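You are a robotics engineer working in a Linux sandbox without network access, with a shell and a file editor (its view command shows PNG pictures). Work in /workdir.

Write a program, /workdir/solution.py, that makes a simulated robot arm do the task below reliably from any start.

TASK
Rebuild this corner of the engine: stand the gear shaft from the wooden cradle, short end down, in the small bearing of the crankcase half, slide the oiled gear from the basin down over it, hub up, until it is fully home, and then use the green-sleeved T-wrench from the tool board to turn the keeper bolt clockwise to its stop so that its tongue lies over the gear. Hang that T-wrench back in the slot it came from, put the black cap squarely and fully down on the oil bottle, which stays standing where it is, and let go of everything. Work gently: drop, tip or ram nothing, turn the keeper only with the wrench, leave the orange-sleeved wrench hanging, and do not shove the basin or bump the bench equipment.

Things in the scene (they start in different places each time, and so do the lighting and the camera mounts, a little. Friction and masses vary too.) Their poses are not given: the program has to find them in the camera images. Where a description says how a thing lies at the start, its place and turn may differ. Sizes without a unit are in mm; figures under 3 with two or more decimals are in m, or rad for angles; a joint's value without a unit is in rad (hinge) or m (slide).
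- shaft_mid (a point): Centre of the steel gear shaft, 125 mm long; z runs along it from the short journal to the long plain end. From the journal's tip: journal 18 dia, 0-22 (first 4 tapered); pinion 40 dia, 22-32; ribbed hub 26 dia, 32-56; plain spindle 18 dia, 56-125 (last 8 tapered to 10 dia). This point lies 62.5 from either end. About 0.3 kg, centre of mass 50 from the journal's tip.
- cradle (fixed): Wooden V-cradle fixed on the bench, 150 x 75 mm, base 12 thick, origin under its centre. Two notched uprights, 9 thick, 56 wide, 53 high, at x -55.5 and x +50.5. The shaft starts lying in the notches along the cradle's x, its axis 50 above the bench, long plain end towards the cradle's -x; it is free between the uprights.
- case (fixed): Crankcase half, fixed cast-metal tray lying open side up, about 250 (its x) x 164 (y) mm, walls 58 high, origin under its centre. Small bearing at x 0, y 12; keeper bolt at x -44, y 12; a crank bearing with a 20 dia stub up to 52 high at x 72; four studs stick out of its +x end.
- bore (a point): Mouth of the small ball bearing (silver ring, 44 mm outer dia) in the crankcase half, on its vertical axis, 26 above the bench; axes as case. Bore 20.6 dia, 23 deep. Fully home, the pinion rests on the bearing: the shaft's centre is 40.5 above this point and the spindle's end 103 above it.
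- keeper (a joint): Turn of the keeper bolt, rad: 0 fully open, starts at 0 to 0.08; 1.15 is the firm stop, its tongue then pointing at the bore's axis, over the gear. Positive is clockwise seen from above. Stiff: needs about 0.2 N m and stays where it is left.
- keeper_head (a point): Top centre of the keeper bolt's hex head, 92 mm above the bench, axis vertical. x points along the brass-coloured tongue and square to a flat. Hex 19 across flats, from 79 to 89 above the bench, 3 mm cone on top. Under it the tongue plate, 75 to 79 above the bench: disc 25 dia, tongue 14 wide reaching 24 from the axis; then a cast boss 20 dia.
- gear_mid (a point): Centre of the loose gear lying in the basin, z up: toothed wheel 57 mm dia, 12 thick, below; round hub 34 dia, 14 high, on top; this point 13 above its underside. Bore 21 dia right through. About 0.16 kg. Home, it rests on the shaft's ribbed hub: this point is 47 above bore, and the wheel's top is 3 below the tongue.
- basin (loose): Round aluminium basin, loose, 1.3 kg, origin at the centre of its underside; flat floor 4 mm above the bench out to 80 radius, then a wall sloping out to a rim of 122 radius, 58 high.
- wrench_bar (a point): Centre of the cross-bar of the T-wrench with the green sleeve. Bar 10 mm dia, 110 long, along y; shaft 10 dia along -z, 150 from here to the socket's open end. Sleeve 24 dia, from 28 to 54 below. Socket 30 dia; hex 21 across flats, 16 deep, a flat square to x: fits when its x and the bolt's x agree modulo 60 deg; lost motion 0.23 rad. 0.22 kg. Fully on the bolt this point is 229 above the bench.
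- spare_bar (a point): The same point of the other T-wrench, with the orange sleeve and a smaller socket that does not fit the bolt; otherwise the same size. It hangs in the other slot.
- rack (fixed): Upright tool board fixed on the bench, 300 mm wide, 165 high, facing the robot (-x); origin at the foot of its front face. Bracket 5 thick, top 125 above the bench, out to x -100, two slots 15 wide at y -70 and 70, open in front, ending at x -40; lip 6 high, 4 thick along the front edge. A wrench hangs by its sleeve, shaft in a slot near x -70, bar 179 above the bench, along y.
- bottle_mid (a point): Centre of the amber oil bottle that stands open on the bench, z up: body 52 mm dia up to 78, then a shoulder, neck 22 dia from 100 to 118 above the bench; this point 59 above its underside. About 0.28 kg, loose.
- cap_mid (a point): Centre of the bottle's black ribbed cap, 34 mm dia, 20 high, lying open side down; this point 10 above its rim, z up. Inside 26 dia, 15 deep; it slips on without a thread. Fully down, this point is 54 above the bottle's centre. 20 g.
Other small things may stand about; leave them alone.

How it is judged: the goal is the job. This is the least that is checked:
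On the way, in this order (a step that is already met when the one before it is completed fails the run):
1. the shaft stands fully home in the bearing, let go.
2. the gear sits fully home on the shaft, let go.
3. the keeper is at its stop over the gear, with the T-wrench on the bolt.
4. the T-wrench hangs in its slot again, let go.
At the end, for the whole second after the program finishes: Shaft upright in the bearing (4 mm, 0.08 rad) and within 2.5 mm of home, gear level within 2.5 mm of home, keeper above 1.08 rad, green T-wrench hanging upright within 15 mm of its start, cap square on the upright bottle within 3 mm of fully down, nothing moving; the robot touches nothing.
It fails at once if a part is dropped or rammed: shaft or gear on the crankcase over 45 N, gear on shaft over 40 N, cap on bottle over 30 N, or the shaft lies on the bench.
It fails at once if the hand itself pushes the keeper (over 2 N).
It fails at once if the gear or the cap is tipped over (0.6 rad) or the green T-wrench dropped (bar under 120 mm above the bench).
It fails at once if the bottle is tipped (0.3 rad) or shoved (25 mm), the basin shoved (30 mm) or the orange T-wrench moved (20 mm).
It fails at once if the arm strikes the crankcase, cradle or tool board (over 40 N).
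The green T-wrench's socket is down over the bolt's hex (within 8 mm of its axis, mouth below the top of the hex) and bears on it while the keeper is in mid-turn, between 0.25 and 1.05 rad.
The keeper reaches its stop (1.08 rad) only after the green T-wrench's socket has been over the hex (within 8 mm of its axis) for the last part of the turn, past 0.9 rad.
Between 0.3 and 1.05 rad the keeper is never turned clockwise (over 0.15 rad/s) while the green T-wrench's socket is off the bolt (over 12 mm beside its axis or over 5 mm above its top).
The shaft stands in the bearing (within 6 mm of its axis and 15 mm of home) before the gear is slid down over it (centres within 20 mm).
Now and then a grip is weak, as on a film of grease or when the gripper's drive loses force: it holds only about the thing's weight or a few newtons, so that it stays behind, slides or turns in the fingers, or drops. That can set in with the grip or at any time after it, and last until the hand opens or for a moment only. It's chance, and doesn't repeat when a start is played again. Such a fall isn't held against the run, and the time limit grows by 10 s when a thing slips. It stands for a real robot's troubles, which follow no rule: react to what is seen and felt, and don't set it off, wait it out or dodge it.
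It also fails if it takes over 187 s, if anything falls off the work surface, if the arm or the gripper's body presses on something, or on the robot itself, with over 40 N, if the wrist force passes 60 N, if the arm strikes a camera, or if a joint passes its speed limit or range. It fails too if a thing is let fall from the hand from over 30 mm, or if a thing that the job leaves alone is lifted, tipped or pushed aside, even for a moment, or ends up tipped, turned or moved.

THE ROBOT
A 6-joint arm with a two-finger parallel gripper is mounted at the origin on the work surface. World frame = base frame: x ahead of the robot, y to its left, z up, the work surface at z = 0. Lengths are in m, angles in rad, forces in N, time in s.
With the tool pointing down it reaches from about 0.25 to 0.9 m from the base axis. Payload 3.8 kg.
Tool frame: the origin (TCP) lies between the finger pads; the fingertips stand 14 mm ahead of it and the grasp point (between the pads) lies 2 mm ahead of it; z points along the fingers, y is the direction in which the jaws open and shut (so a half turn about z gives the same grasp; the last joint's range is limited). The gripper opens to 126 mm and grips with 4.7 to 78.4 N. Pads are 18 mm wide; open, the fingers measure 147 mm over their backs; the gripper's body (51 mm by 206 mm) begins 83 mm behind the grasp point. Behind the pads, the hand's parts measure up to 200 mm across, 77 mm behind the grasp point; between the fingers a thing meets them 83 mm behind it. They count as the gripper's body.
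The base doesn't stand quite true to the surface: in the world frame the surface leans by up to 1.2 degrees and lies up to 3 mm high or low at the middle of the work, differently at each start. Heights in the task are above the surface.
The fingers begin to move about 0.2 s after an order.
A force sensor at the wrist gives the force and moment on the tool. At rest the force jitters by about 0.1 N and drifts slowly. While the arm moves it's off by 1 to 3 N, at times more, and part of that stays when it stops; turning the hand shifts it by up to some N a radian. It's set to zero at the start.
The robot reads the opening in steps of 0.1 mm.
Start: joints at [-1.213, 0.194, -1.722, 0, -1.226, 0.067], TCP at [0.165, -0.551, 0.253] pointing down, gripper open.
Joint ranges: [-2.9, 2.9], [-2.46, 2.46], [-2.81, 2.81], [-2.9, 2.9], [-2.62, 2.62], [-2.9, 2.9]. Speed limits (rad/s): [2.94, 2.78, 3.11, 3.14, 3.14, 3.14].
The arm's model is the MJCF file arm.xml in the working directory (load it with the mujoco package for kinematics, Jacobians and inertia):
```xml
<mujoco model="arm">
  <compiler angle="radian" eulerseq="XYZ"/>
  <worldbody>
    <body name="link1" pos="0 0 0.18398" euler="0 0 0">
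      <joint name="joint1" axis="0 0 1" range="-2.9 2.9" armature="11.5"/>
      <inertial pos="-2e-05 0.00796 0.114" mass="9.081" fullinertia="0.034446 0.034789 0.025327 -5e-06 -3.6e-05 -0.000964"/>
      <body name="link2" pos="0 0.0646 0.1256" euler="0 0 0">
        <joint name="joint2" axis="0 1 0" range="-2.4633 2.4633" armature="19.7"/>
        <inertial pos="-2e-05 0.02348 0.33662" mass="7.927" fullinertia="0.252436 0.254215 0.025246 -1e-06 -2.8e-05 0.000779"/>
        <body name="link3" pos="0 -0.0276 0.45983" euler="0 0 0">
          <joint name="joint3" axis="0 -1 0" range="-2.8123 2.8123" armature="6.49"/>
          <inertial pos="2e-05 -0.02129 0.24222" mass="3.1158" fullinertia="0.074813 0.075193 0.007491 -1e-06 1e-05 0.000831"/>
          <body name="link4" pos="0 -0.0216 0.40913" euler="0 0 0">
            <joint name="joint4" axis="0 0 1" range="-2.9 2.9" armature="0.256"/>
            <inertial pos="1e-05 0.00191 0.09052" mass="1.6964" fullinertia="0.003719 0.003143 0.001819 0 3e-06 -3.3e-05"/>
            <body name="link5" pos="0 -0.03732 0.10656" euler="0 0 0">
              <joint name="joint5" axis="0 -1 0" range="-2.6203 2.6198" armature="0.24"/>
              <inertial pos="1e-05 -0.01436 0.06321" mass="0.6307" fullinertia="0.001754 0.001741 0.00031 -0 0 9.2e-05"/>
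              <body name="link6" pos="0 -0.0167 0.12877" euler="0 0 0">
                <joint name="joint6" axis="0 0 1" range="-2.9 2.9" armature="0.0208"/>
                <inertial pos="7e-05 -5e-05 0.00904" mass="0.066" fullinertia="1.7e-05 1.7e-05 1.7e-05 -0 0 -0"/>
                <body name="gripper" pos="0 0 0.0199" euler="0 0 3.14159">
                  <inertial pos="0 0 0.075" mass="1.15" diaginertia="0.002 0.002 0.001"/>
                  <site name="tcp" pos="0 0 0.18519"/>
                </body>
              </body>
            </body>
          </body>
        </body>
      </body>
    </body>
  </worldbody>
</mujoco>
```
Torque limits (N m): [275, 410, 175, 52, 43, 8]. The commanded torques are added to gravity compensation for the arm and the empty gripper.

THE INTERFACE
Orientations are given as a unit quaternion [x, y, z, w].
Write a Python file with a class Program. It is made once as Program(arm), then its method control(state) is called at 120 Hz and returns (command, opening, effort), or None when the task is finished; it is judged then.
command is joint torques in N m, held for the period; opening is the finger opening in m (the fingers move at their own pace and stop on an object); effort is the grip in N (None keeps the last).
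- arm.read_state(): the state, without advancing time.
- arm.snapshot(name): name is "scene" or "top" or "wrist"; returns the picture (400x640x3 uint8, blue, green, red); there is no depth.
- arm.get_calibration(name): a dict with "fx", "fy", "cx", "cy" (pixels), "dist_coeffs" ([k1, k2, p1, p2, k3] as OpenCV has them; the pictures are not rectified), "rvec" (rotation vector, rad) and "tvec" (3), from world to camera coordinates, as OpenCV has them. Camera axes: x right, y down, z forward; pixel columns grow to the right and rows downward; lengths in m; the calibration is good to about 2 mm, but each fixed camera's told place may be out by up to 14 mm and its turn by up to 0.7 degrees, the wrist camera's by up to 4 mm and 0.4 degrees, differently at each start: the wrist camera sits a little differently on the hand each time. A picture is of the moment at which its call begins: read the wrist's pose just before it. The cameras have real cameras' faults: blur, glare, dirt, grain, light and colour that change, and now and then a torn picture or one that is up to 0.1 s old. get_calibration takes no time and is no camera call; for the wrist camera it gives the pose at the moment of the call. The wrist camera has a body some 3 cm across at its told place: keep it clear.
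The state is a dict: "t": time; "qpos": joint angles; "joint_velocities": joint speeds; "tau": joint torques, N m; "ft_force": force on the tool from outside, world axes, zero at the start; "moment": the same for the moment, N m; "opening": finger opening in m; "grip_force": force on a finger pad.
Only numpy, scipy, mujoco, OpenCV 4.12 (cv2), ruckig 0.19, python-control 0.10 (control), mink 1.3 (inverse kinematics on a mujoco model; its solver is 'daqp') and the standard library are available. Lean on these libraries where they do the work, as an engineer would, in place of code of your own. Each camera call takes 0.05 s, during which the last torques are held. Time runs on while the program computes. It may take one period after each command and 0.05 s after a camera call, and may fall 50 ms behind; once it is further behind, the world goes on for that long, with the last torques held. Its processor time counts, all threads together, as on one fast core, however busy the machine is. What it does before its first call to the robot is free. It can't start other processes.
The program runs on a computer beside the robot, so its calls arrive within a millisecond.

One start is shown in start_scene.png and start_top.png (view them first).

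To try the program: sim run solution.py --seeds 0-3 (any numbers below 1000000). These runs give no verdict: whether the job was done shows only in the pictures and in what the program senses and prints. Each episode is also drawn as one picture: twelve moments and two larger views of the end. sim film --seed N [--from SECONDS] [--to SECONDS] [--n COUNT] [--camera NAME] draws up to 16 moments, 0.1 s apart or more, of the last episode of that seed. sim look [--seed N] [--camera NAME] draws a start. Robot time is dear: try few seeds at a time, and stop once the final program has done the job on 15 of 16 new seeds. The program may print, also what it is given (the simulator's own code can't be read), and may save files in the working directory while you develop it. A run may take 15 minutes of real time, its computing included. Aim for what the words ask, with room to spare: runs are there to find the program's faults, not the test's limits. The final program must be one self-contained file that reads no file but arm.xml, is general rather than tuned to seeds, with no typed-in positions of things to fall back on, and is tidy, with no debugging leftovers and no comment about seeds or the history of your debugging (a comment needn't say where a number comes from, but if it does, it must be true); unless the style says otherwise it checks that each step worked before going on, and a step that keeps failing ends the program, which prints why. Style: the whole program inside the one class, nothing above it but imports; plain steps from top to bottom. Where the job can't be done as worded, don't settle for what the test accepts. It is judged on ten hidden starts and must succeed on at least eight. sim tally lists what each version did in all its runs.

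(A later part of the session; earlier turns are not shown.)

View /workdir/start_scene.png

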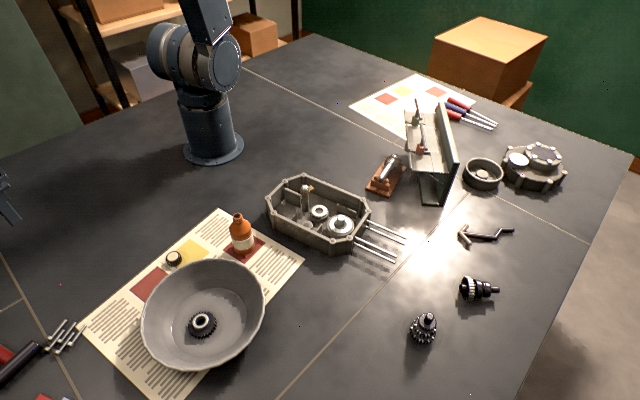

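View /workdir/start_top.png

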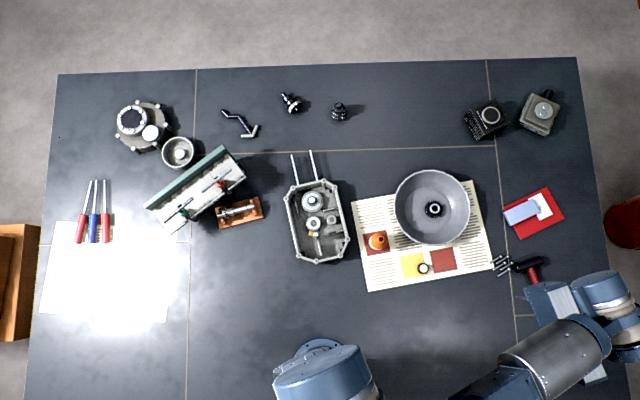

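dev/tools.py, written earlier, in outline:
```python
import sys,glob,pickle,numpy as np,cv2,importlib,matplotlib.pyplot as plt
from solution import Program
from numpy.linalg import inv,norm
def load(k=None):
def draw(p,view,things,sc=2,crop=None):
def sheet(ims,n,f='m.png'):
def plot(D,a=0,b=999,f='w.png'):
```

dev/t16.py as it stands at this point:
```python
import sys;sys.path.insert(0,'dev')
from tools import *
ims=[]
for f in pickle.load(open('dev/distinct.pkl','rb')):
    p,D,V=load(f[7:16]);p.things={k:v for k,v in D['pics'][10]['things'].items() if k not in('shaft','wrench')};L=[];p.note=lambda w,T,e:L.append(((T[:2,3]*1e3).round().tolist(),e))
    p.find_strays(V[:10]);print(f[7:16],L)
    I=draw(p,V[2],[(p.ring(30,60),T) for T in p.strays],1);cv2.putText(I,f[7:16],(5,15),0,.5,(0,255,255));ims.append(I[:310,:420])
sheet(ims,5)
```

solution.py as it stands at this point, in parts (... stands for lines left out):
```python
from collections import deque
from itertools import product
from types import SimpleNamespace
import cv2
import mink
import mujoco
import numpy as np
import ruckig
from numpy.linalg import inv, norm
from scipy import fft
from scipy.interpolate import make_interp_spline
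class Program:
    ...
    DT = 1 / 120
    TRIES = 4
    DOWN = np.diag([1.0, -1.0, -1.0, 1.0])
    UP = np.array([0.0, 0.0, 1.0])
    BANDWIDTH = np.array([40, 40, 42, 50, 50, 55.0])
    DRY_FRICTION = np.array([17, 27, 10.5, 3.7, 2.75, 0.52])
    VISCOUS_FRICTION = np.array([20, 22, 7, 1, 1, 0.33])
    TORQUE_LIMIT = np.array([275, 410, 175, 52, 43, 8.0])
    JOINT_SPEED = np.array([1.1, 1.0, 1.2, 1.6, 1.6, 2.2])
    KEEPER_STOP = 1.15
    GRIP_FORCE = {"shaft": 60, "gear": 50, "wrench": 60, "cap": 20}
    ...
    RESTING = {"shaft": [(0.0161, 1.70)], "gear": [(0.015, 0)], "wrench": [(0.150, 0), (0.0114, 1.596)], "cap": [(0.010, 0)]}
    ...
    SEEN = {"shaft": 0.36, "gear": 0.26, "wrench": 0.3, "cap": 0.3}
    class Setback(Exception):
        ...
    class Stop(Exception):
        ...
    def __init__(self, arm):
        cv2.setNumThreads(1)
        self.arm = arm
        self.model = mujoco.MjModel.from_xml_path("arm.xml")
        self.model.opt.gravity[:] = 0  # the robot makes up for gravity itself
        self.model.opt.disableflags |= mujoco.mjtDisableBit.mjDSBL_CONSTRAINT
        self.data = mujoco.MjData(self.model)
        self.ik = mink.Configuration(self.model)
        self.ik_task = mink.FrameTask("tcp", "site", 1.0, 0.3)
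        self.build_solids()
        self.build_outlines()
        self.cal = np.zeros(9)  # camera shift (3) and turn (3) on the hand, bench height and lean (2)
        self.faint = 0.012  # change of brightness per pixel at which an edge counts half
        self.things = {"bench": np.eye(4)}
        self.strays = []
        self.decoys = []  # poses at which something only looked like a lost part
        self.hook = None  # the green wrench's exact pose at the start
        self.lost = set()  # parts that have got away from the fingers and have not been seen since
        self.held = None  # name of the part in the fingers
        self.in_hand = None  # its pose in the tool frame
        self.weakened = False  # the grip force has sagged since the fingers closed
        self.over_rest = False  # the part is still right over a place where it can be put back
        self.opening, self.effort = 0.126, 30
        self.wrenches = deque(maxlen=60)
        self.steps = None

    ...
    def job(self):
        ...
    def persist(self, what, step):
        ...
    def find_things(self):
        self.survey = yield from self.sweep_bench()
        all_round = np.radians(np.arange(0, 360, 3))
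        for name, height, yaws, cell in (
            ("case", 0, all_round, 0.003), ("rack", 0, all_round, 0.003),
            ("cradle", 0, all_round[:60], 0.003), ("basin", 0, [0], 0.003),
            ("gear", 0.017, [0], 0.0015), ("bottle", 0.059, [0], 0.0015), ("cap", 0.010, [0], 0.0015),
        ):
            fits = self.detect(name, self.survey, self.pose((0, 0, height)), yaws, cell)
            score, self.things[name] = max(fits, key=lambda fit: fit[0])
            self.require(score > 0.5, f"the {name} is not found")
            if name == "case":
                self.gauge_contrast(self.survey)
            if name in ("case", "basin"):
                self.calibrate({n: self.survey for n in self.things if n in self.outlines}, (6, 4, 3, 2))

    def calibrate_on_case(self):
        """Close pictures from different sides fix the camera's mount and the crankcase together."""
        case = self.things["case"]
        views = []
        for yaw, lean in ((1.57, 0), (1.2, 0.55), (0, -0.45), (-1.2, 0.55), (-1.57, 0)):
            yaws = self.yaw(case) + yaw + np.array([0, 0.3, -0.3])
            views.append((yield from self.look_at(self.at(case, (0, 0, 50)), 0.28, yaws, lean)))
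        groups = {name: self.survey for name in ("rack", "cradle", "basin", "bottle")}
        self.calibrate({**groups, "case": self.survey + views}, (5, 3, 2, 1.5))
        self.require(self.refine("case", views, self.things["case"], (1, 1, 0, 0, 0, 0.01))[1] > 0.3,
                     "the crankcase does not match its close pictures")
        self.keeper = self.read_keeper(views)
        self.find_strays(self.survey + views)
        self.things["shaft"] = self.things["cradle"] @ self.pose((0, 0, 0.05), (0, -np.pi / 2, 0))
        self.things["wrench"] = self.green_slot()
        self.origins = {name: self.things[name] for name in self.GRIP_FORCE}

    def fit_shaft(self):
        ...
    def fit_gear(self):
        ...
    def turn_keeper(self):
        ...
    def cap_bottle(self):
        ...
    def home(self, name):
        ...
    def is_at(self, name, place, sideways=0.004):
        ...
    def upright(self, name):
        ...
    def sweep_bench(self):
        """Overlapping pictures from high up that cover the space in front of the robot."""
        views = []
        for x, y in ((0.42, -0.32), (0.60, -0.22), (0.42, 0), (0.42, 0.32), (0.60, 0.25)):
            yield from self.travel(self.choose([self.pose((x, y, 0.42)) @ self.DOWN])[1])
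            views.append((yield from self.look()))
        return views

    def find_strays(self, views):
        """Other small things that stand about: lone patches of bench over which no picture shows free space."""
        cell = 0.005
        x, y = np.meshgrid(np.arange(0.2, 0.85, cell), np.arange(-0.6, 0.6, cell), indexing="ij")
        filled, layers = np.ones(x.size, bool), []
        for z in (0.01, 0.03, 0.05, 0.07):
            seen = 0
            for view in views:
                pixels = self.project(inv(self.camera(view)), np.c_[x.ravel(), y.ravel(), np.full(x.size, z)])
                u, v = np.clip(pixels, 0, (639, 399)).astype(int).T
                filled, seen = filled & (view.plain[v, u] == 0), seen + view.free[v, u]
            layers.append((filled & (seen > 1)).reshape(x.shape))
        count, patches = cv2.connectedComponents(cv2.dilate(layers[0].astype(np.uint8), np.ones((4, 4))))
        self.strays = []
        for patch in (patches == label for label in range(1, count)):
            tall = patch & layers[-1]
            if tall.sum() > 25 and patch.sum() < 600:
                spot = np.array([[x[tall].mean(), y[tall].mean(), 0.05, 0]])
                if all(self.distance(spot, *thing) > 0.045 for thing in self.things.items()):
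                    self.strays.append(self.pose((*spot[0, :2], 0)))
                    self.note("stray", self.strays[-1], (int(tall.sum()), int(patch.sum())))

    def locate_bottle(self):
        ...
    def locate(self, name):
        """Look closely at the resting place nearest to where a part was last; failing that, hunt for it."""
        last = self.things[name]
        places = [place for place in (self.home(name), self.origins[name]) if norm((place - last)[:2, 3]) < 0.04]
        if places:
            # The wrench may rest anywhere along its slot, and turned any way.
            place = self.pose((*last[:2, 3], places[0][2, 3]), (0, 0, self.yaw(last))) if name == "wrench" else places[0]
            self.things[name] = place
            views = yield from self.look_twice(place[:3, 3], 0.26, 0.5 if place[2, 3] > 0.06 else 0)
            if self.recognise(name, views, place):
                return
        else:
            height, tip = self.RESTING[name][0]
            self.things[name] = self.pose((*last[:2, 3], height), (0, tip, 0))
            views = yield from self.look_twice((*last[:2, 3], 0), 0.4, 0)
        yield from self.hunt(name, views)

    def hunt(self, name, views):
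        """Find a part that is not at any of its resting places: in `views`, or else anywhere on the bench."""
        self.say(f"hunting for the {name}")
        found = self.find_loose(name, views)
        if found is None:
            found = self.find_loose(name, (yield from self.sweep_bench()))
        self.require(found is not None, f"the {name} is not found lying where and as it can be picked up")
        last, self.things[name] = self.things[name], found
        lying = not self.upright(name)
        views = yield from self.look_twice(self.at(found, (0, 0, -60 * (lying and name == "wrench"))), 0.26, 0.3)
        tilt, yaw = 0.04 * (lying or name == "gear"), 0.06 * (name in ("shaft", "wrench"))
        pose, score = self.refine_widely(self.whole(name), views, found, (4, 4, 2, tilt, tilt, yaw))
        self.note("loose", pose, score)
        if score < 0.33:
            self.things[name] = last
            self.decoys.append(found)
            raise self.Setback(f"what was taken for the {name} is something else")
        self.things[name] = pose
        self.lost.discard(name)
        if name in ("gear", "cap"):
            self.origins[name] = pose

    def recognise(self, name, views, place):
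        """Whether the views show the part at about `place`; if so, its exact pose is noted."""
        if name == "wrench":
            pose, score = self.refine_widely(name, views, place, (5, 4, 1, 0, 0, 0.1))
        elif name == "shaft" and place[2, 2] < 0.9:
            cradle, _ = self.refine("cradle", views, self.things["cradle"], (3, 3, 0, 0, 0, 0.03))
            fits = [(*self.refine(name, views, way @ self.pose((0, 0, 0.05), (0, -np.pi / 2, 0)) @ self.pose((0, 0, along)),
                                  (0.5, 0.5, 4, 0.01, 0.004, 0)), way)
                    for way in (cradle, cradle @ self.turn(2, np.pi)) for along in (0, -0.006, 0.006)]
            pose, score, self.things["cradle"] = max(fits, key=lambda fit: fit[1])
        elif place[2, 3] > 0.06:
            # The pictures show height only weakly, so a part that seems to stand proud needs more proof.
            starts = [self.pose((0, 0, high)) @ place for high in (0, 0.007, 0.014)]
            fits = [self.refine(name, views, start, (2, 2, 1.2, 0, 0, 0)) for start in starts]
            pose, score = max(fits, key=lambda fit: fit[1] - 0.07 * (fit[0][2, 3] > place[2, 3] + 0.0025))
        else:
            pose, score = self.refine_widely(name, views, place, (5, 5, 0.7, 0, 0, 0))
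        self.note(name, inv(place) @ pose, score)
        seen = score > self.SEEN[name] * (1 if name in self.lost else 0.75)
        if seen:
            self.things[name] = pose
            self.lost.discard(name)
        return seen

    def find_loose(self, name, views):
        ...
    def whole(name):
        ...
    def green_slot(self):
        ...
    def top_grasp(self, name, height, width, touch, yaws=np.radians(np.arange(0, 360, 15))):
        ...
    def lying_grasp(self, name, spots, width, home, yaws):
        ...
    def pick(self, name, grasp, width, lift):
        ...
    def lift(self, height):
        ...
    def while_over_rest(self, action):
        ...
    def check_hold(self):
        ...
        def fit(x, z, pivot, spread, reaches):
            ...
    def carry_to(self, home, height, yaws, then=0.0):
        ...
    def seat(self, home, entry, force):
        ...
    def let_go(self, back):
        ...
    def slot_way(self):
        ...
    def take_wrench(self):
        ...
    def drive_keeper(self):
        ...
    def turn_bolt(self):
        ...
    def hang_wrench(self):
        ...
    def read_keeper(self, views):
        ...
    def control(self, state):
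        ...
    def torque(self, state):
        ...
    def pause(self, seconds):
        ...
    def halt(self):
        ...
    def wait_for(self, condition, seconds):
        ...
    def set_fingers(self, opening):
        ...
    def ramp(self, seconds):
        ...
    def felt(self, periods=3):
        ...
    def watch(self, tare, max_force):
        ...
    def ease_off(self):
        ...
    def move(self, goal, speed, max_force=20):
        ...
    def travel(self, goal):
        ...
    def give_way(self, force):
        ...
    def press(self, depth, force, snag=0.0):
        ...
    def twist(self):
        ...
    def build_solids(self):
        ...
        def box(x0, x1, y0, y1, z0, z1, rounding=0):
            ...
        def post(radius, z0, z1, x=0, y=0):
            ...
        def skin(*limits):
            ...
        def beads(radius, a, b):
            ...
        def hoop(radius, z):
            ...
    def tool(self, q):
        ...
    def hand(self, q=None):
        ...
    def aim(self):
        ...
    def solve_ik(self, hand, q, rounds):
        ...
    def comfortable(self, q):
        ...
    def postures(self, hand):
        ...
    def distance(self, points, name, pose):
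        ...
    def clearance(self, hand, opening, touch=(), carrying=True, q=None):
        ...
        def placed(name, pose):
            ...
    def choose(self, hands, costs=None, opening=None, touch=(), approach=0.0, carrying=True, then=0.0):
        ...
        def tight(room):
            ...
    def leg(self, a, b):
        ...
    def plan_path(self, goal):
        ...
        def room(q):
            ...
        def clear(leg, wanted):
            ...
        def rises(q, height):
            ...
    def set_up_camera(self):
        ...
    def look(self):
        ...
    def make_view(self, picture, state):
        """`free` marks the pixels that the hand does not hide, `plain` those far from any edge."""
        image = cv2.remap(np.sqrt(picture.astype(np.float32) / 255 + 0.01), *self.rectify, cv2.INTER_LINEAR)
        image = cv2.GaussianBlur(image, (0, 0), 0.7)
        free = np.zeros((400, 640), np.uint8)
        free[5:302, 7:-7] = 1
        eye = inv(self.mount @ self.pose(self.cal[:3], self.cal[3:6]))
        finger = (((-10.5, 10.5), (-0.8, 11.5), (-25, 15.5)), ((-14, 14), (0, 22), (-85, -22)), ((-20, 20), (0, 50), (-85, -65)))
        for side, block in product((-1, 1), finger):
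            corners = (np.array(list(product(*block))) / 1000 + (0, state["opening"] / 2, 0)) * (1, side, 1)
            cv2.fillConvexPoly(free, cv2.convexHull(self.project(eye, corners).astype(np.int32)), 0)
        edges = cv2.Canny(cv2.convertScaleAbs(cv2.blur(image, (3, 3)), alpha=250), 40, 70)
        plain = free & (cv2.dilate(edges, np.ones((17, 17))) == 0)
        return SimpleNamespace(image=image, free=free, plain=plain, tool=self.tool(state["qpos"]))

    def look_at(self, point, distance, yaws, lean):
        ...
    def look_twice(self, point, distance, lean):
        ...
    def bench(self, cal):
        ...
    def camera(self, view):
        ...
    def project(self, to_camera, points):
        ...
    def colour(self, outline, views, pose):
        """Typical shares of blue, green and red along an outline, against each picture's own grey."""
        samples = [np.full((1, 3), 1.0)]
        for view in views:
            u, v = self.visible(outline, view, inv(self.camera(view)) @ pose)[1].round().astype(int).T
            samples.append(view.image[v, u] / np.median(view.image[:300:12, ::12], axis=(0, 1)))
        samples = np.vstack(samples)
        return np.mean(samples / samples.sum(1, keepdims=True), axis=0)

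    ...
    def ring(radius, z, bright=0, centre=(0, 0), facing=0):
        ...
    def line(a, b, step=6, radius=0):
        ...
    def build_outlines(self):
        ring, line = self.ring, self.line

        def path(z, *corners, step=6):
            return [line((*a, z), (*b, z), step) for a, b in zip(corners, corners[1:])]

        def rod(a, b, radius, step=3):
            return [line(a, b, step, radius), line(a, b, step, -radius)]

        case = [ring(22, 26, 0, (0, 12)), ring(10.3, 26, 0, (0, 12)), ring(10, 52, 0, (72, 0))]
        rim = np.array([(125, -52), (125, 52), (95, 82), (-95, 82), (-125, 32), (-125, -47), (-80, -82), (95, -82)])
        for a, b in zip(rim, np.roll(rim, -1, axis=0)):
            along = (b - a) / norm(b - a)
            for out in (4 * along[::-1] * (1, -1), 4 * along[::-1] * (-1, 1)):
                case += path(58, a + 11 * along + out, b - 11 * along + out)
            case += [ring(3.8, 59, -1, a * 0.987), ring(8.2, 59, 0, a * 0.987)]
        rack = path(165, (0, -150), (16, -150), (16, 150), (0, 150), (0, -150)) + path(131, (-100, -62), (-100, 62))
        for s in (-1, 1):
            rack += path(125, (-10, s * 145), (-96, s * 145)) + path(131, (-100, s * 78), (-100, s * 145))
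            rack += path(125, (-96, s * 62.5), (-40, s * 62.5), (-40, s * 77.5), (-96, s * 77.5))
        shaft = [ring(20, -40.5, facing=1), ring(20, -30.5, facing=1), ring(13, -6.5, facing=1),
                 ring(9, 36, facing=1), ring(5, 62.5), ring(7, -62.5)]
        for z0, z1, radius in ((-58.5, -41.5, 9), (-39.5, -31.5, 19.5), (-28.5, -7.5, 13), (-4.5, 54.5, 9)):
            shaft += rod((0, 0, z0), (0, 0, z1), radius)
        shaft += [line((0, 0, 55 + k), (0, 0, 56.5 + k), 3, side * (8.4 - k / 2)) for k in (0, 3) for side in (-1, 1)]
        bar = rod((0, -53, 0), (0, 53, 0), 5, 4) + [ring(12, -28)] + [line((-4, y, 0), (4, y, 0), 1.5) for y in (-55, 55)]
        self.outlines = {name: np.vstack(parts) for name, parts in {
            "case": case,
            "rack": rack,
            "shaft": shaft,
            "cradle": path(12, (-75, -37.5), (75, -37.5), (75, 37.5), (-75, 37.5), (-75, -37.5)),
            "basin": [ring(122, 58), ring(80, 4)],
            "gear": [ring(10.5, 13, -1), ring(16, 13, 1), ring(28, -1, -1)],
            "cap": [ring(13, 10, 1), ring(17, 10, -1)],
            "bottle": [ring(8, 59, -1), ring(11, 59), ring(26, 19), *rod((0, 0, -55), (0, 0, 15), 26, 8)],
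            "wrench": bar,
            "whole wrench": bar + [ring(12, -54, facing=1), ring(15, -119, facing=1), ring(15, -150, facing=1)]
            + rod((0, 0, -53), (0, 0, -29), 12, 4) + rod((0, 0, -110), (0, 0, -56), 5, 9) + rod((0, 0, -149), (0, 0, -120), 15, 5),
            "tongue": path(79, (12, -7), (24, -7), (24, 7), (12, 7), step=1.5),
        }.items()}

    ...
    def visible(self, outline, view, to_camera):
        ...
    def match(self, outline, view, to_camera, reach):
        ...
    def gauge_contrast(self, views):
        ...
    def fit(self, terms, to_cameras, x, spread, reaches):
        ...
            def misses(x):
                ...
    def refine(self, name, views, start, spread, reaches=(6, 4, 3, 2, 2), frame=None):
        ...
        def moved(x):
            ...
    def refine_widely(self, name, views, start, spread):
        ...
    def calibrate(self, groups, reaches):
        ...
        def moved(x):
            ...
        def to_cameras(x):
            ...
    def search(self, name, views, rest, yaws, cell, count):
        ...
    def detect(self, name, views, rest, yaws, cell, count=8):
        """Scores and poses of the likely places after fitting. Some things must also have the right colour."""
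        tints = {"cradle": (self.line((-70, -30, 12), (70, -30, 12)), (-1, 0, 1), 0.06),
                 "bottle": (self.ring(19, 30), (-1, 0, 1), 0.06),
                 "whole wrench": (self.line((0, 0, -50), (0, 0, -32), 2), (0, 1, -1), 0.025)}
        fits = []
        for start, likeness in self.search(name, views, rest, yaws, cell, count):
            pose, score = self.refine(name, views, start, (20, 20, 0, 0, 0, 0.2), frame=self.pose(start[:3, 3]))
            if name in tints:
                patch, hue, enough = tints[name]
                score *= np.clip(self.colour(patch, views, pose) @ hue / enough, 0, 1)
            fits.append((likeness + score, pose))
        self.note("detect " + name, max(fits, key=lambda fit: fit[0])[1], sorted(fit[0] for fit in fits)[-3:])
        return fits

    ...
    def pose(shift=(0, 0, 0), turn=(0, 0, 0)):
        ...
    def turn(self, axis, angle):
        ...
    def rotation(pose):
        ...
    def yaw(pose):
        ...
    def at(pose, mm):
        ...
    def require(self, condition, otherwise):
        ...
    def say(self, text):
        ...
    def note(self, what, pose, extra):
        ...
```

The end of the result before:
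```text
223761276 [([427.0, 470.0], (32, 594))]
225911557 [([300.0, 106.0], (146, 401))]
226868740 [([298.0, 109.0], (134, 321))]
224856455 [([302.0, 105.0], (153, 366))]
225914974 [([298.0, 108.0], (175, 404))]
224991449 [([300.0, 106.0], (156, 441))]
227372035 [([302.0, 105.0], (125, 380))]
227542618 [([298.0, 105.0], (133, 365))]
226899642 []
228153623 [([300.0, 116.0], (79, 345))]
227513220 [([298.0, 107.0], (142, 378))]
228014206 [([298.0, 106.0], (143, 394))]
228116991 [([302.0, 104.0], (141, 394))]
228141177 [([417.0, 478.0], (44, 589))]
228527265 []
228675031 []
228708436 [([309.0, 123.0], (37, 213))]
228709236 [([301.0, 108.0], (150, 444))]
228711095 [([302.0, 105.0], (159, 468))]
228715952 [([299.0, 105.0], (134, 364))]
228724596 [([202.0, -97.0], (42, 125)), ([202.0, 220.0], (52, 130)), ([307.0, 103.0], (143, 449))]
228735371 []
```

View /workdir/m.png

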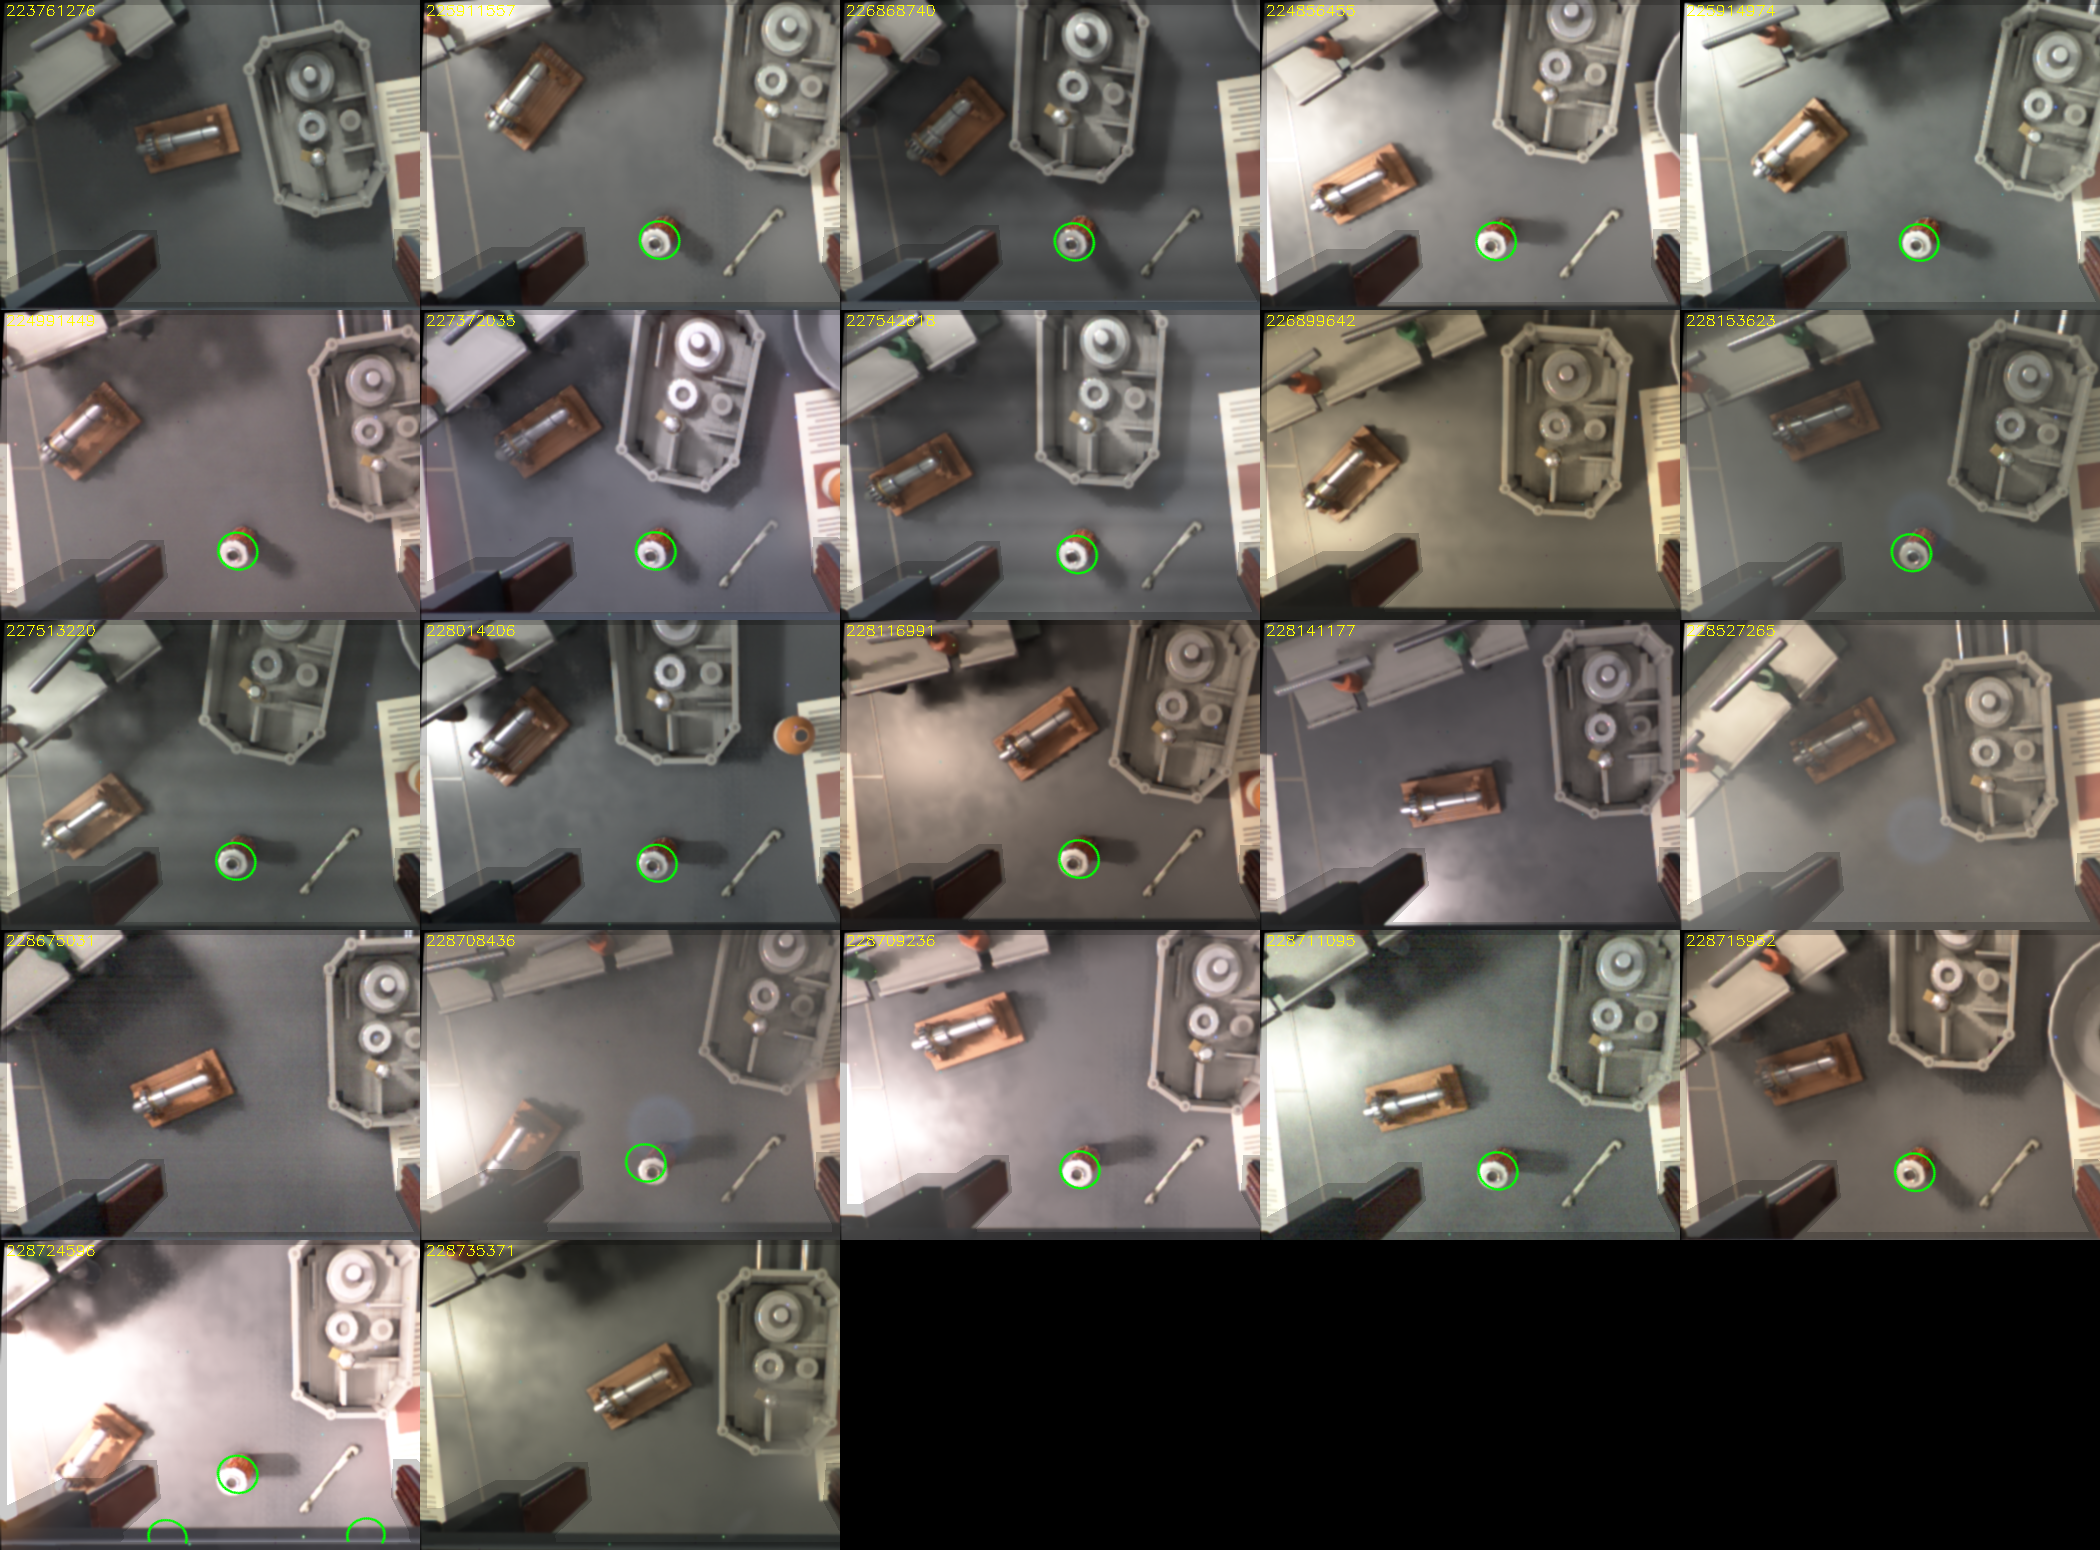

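```bash
cd /workdir && export OMP_NUM_THREADS=1 OPENBLAS_NUM_THREADS=1; python - <<'E'
s=open('solution.py').read()
def rep(a,b):
    global s
    assert s.count(a)==1,(s.count(a),a); s=s.replace(a,b)
rep('''        edges = cv2.Canny(cv2.convertScaleAbs(cv2.blur(image, (3, 3)), alpha=250), 40, 70)
        plain = free & (cv2.dilate(edges, np.ones((17, 17))) == 0)
        return SimpleNamespace(image=image, free=free, plain=plain, tool=self.tool(state["qpos"]))
''','''        return SimpleNamespace(image=image, free=free, tool=self.tool(state["qpos"]))
''')
rep('"""`free` marks the pixels that the hand does not hide, `plain` those far from any edge."""','"""The picture rectified, with `free` marking the pixels that the hand does not hide."""')
rep('''        filled, layers = np.ones(x.size, bool), []
''','''        filled, layers, plains = np.ones(x.size, bool), [], []
        for view in views:
            smooth = cv2.convertScaleAbs(cv2.blur(view.image, (3, 3)), alpha=250)
            edges = cv2.Canny(smooth, 3400 * self.faint, 5900 * self.faint)
            plains.append(view.free & (cv2.dilate(edges, np.ones((17, 17))) == 0))
''')
rep('''            for view in views:
                pixels =''','''            for view, plain in zip(views, plains):
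                pixels =''')
rep("view.plain[v, u]","plain[v, u]")
rep("patch.sum() < 600","patch.sum() < 900")
# cradle
rep('''            ("cradle", 0, all_round[:60], 0.003), ("basin", 0, [0], 0.003),
            ("gear", 0.017, [0], 0.0015), ("bottle", 0.059, [0], 0.0015), ("cap", 0.010, [0], 0.0015),
''','''            ("basin", 0, [0], 0.003), ("gear", 0.017, [0], 0.0015),
            ("bottle", 0.059, [0], 0.0015), ("cap", 0.010, [0], 0.0015),
''')
rep('''for n in self.things if n in self.outlines}, (6, 4, 3, 2))
''','''for n in ("case", "rack", "basin") if n in self.things}, (6, 4, 3, 2))
        self.cradles = self.find_cradles()
        self.next_cradle()
''')
rep('''("rack", "cradle", "basin", "bottle")}''','''("rack", "basin", "bottle")}''')
rep('''        self.things["shaft"] = self.things["cradle"] @ self.pose((0, 0, 0.05), (0, -np.pi / 2, 0))
        self.things["wrench"] = self.green_slot()
        self.origins = {name: self.things[name] for name in self.GRIP_FORCE}
''','''        self.things["wrench"] = self.green_slot()
        self.origins = {name: self.things[name] for name in self.GRIP_FORCE}
''')
rep('''    def find_strays(''','''    def find_cradles(self):
        """What may be the cradle, likeliest first: it must be brown, and a shaft must seem to lie in it."""
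        fits = []
        for start, likeness in self.search("laden cradle", self.survey, np.eye(4), np.radians(np.arange(0, 180, 3)), 0.003, 12):
            cradle, score = self.refine("cradle", self.survey, start, (20, 20, 0, 0, 0, 0.2))
            shaft = max(self.refine("shaft", self.survey, self.cradled(cradle @ self.turn(2, yaw)),
                                    (1, 1, 3, 0.01, 0.01, 0), (3, 2, 1.5))[1] for yaw in (0, np.pi))
            brown = max(self.colour(self.line((-70, y, 12), (70, y, 12)), self.survey, cradle) @ (-1, 0, 1) for y in (-30, 30))
            fits.append((likeness + (score + 2 * shaft) * np.clip(brown / 0.04, 0, 1), cradle))
        self.note("detect cradle", max(fits, key=lambda fit: fit[0])[1], sorted(fit[0] for fit in fits)[-3:])
        return [cradle for _, cradle in sorted(fits, key=lambda fit: -fit[0])]

    def next_cradle(self):
        self.things["cradle"] = self.cradles.pop(0)
        self.things["shaft"] = self.origins["shaft"] = self.cradled(self.things["cradle"])

    def cradled(self, cradle):
        """The pose of the shaft as it lies in a cradle."""
        return cradle @ self.pose((0, 0, 0.05), (0, -np.pi / 2, 0))

    def find_strays(''')
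rep('''way @ self.pose((0, 0, 0.05), (0, -np.pi / 2, 0)) @ self.pose((0, 0, along))''','''self.cradled(way) @ self.pose((0, 0, along))''')
rep('''            if self.recognise(name, views, place):
                return
''','''            if self.recognise(name, views, place):
                self.cradles = []
                return
            if self.cradles:
                self.next_cradle()
                raise self.Setback("no shaft lies in what was taken for the cradle")
''')
rep('''        self.strays = []
        self.decoys''','''        self.origins = {}  # where each part rests until it is taken
        self.cradles = []  # what else may be the cradle, until the shaft has been seen closely
        self.strays = []
        self.decoys''')
rep('''            "cradle": path(12, (-75, -37.5), (75, -37.5), (75, 37.5), (-75, 37.5), (-75, -37.5)),
''','''            "cradle": cradle,
            "laden cradle": cradle + rod((-55, 0, 50), (55, 0, 50), 9),
''')
rep('''        shaft = [ring(20, -40.5''','''        cradle = path(12, (-75, -37.5), (75, -37.5), (75, 37.5), (-75, 37.5), (-75, -37.5))
        shaft = [ring(20, -40.5''')
rep('''        tints = {"cradle": (self.line((-70, -30, 12), (70, -30, 12)), (-1, 0, 1), 0.06),
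                 "bottle"''','''        tints = {"bottle"''')
rep("if score < 0.33:","if score < 0.38:")
open('solution.py','w').write(s)
E
cat > dev/t16.py <<'E'
import sys,time;sys.path.insert(0,'dev')
from tools import *
for f in pickle.load(open('dev/distinct.pkl','rb')):
    p,D,V=load(f[7:16]);true=D['things']['cradle'];p.cal=np.zeros(9);p.things={'bench':np.eye(4)};V[:5]=[p.make_view(x['pic'],x['state']) for x in D['pics'][:5]]
    def sw():
        return V[:5]
        yield
    L=[];p.sweep_bench=sw;p.note=lambda w,T,e:L.append('%s %.2f/%.2f'%(w[7:],e[-1],e[-2])) if 'detect' in w else (L.append(str(((T[:2,3]*1e3).round().tolist(),e))) if w=='stray' else 0)
    t=time.time();list(p.find_things());t=time.time()-t;e=(p.things['cradle']-true)[:2,3]*1e3
    V[5:10]=[p.make_view(x['pic'],x['state']) for x in D['pics'][5:10]]
    p.calibrate({**{n:V[:5] for n in('rack','basin','bottle')},'case':V[:10]},(5,3,2,1.5));p.find_strays(V[:10])
    print(f[7:16],'%.1fs'%t,e.round(),((p.cal-D['cal'])*1e3).round(1)[[0,1,2,6,7,8]],' '.join(L))
E
python dev/t16.py
```

```text
223761276 7.9s [-1.  3.] [-0.   0.   0.   0.   0.6  0.3] case 1.10/0.55 rack 1.09/0.77 basin 0.89/0.62 gear 1.28/0.63 bottle 1.12/0.39 cap 1.13/0.61 cradle 2.44/1.79
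225911557 6.4s [ 1. -2.] [-0.   0.   0.   0.1  1.   0.1] case 1.21/0.52 rack 1.11/0.85 basin 0.97/0.47 gear 1.38/0.58 bottle 1.25/0.41 cap 1.30/0.50 cradle 2.41/1.61 ([433.0, 466.0], (26, 466)) ([300.0, 106.0], (151, 431))
226868740 6.9s [ 2. -0.] [-0.   0.   0.  -0.1  0.6  0.2] case 1.00/0.49 rack 1.06/0.79 basin 0.89/0.58 gear 1.24/0.70 bottle 1.03/0.48 cap 1.30/0.51 cradle 2.49/1.63 ([297.0, 108.0], (141, 318))
224856455 7.4s [-1.  2.] [-0.   0.  -0.   0.   0.4  0.2] case 1.06/0.59 rack 1.19/0.74 basin 1.04/0.68 gear 1.26/0.63 bottle 1.15/0.34 cap 1.23/0.55 cradle 2.62/1.93 ([301.0, 102.0], (149, 386))
225914974 7.9s [-3. -1.] [-0.   0.   0.   0.1  1.4  0.1] case 0.91/0.44 rack 1.13/0.73 basin 1.00/0.69 gear 1.26/0.68 bottle 1.18/0.31 cap 1.14/0.60 cradle 2.62/1.86 ([417.0, 486.0], (68, 675)) ([299.0, 109.0], (167, 481))
224991449 8.4s [-1. -1.] [-0.   0.   0.   0.1  1.   0.2] case 1.19/0.47 rack 1.11/0.80 basin 0.99/0.52 gear 1.43/0.70 bottle 1.16/0.39 cap 1.16/0.58 cradle 2.40/1.74 ([300.0, 105.0], (157, 505))
227372035 7.9s [1. 3.] [-0.   0.   0.  -0.   0.5  0.1] case 1.19/0.61 rack 1.06/0.76 basin 1.06/0.69 gear 1.18/0.59 bottle 1.17/0.53 cap 1.19/0.56 cradle 2.35/1.61 ([300.0, 103.0], (132, 387))
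227542618 5.7s [-1.  1.] [-0.   0.   0.  -0.   0.5  0.3] case 1.06/0.51 rack 1.13/0.76 basin 0.88/0.43 gear 1.43/0.60 bottle 1.08/0.38 cap 1.13/0.53 cradle 2.35/1.83 ([298.0, 105.0], (129, 362))
226899642 5.3s [3. 1.] [-0.   0.  -0.  -0.   0.2  0. ] case 0.94/0.45 rack 1.23/0.82 basin 1.08/0.72 gear 1.45/0.64 bottle 1.14/0.32 cap 1.18/0.56 cradle 2.36/1.72 ([409.0, 479.0], (33, 542))
228153623 5.8s [-2. -1.] [-0.   0.   0.   0.   0.7 -0.1] case 0.84/0.40 rack 1.16/0.74 basin 0.89/0.51 gear 1.33/0.65 bottle 1.06/0.32 cap 1.18/0.59 cradle 2.36/1.67 ([299.0, 108.0], (119, 467))
227513220 6.3s [1. 2.] [-0.   0.   0.   0.   0.4  0.4] case 1.04/0.57 rack 1.18/0.82 basin 0.91/0.47 gear 1.12/0.64 bottle 1.13/0.49 cap 1.18/0.52 cradle 2.27/1.73 ([298.0, 106.0], (138, 403))
228014206 7.7s [-1. -0.] [-0.   0.   0.  -0.   0.5  0.2] case 1.15/0.54 rack 1.17/0.81 basin 0.94/0.53 gear 1.18/0.59 bottle 1.18/0.36 cap 1.30/0.47 cradle 2.23/1.48 ([298.0, 106.0], (143, 394))
228116991 6.6s [2. 0.] [-0.   0.   0.   0.   0.7  0.2] case 1.03/0.56 rack 1.20/0.83 basin 1.06/0.61 gear 1.38/0.67 bottle 1.20/0.39 cap 1.28/0.51 cradle 2.57/1.88 ([407.0, 483.0], (93, 667)) ([301.0, 103.0], (150, 427))
228141177 8.4s [-1. -0.] [-0.   0.   0.   0.   0.5  0.2] case 0.91/0.45 rack 1.17/0.74 basin 1.05/0.50 gear 1.44/0.66 bottle 1.17/0.35 cap 1.26/0.65 cradle 2.55/1.76 ([414.0, 484.0], (86, 666))
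228527265 6.1s [149. 592.] [ 0.   0.   0.   0.  -0.3  0.3] case 0.95/0.43 rack 1.24/0.87 basin 1.00/0.68 gear 1.26/0.51 bottle 1.19/0.40 cap 1.19/0.56 cradle 1.99/1.46
228675031 6.5s [-1. -0.] [-0.   0.   0.   0.1  1.1  0.2] case 1.02/0.55 rack 1.11/0.85 basin 1.01/0.50 gear 1.41/0.70 bottle 1.13/0.44 cap 1.05/0.55 cradle 2.54/1.82
228708436 6.2s [3. 2.] [-0.   0.   0.   0.   0.4  0.3] case 1.05/0.45 rack 1.15/0.73 basin 0.97/0.51 gear 1.20/0.59 bottle 1.16/0.42 cap 1.10/0.59 cradle 2.03/1.39 ([298.0, 106.0], (142, 428)) ([408.0, 478.0], (35, 404))
228709236 6.4s [ 1. -2.] [-0.   0.  -0.   0.   0.4  0.1] case 1.09/0.59 rack 1.19/0.75 basin 1.08/0.69 gear 1.29/0.65 bottle 1.13/0.33 cap 1.15/0.48 cradle 2.54/1.70 ([302.0, 108.0], (162, 448)) ([413.0, 490.0], (54, 337))
228711095 6.6s [-2. -0.] [-0.   0.   0.   0.   0.3  0.3] case 0.99/0.54 rack 1.12/0.76 basin 1.00/0.47 gear 1.29/0.61 bottle 1.18/0.44 cap 1.09/0.52 cradle 2.63/1.80 ([303.0, 104.0], (157, 482))
228715952 6.9s [-1.  3.] [-0.   0.   0.   0.   0.5  0.5] case 1.12/0.50 rack 1.16/0.79 basin 0.97/0.65 gear 1.30/0.67 bottle 1.08/0.41 cap 1.28/0.53 cradle 2.32/1.70 ([299.0, 103.0], (129, 374))
228724596 7.7s [4. 3.] [-0.  -0.   0.   0.1  0.9  0.7] case 0.91/0.46 rack 1.00/0.77 basin 1.12/0.54 gear 1.36/0.70 bottle 1.11/0.40 cap 1.07/0.57 cradle 2.34/1.65 ([202.0, 211.0], (51, 114)) ([726.0, 152.0], (37, 443))
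228735371 7.4s [ 3. -2.] [-0.   0.   0.   0.1  0.9  0. ] case 1.02/0.47 rack 1.15/0.85 basin 0.90/0.59 gear 1.30/0.61 bottle 1.21/0.30 cap 1.15/0.52 cradle 2.32/1.73 ([410.0, 485.0], (76, 662))
```

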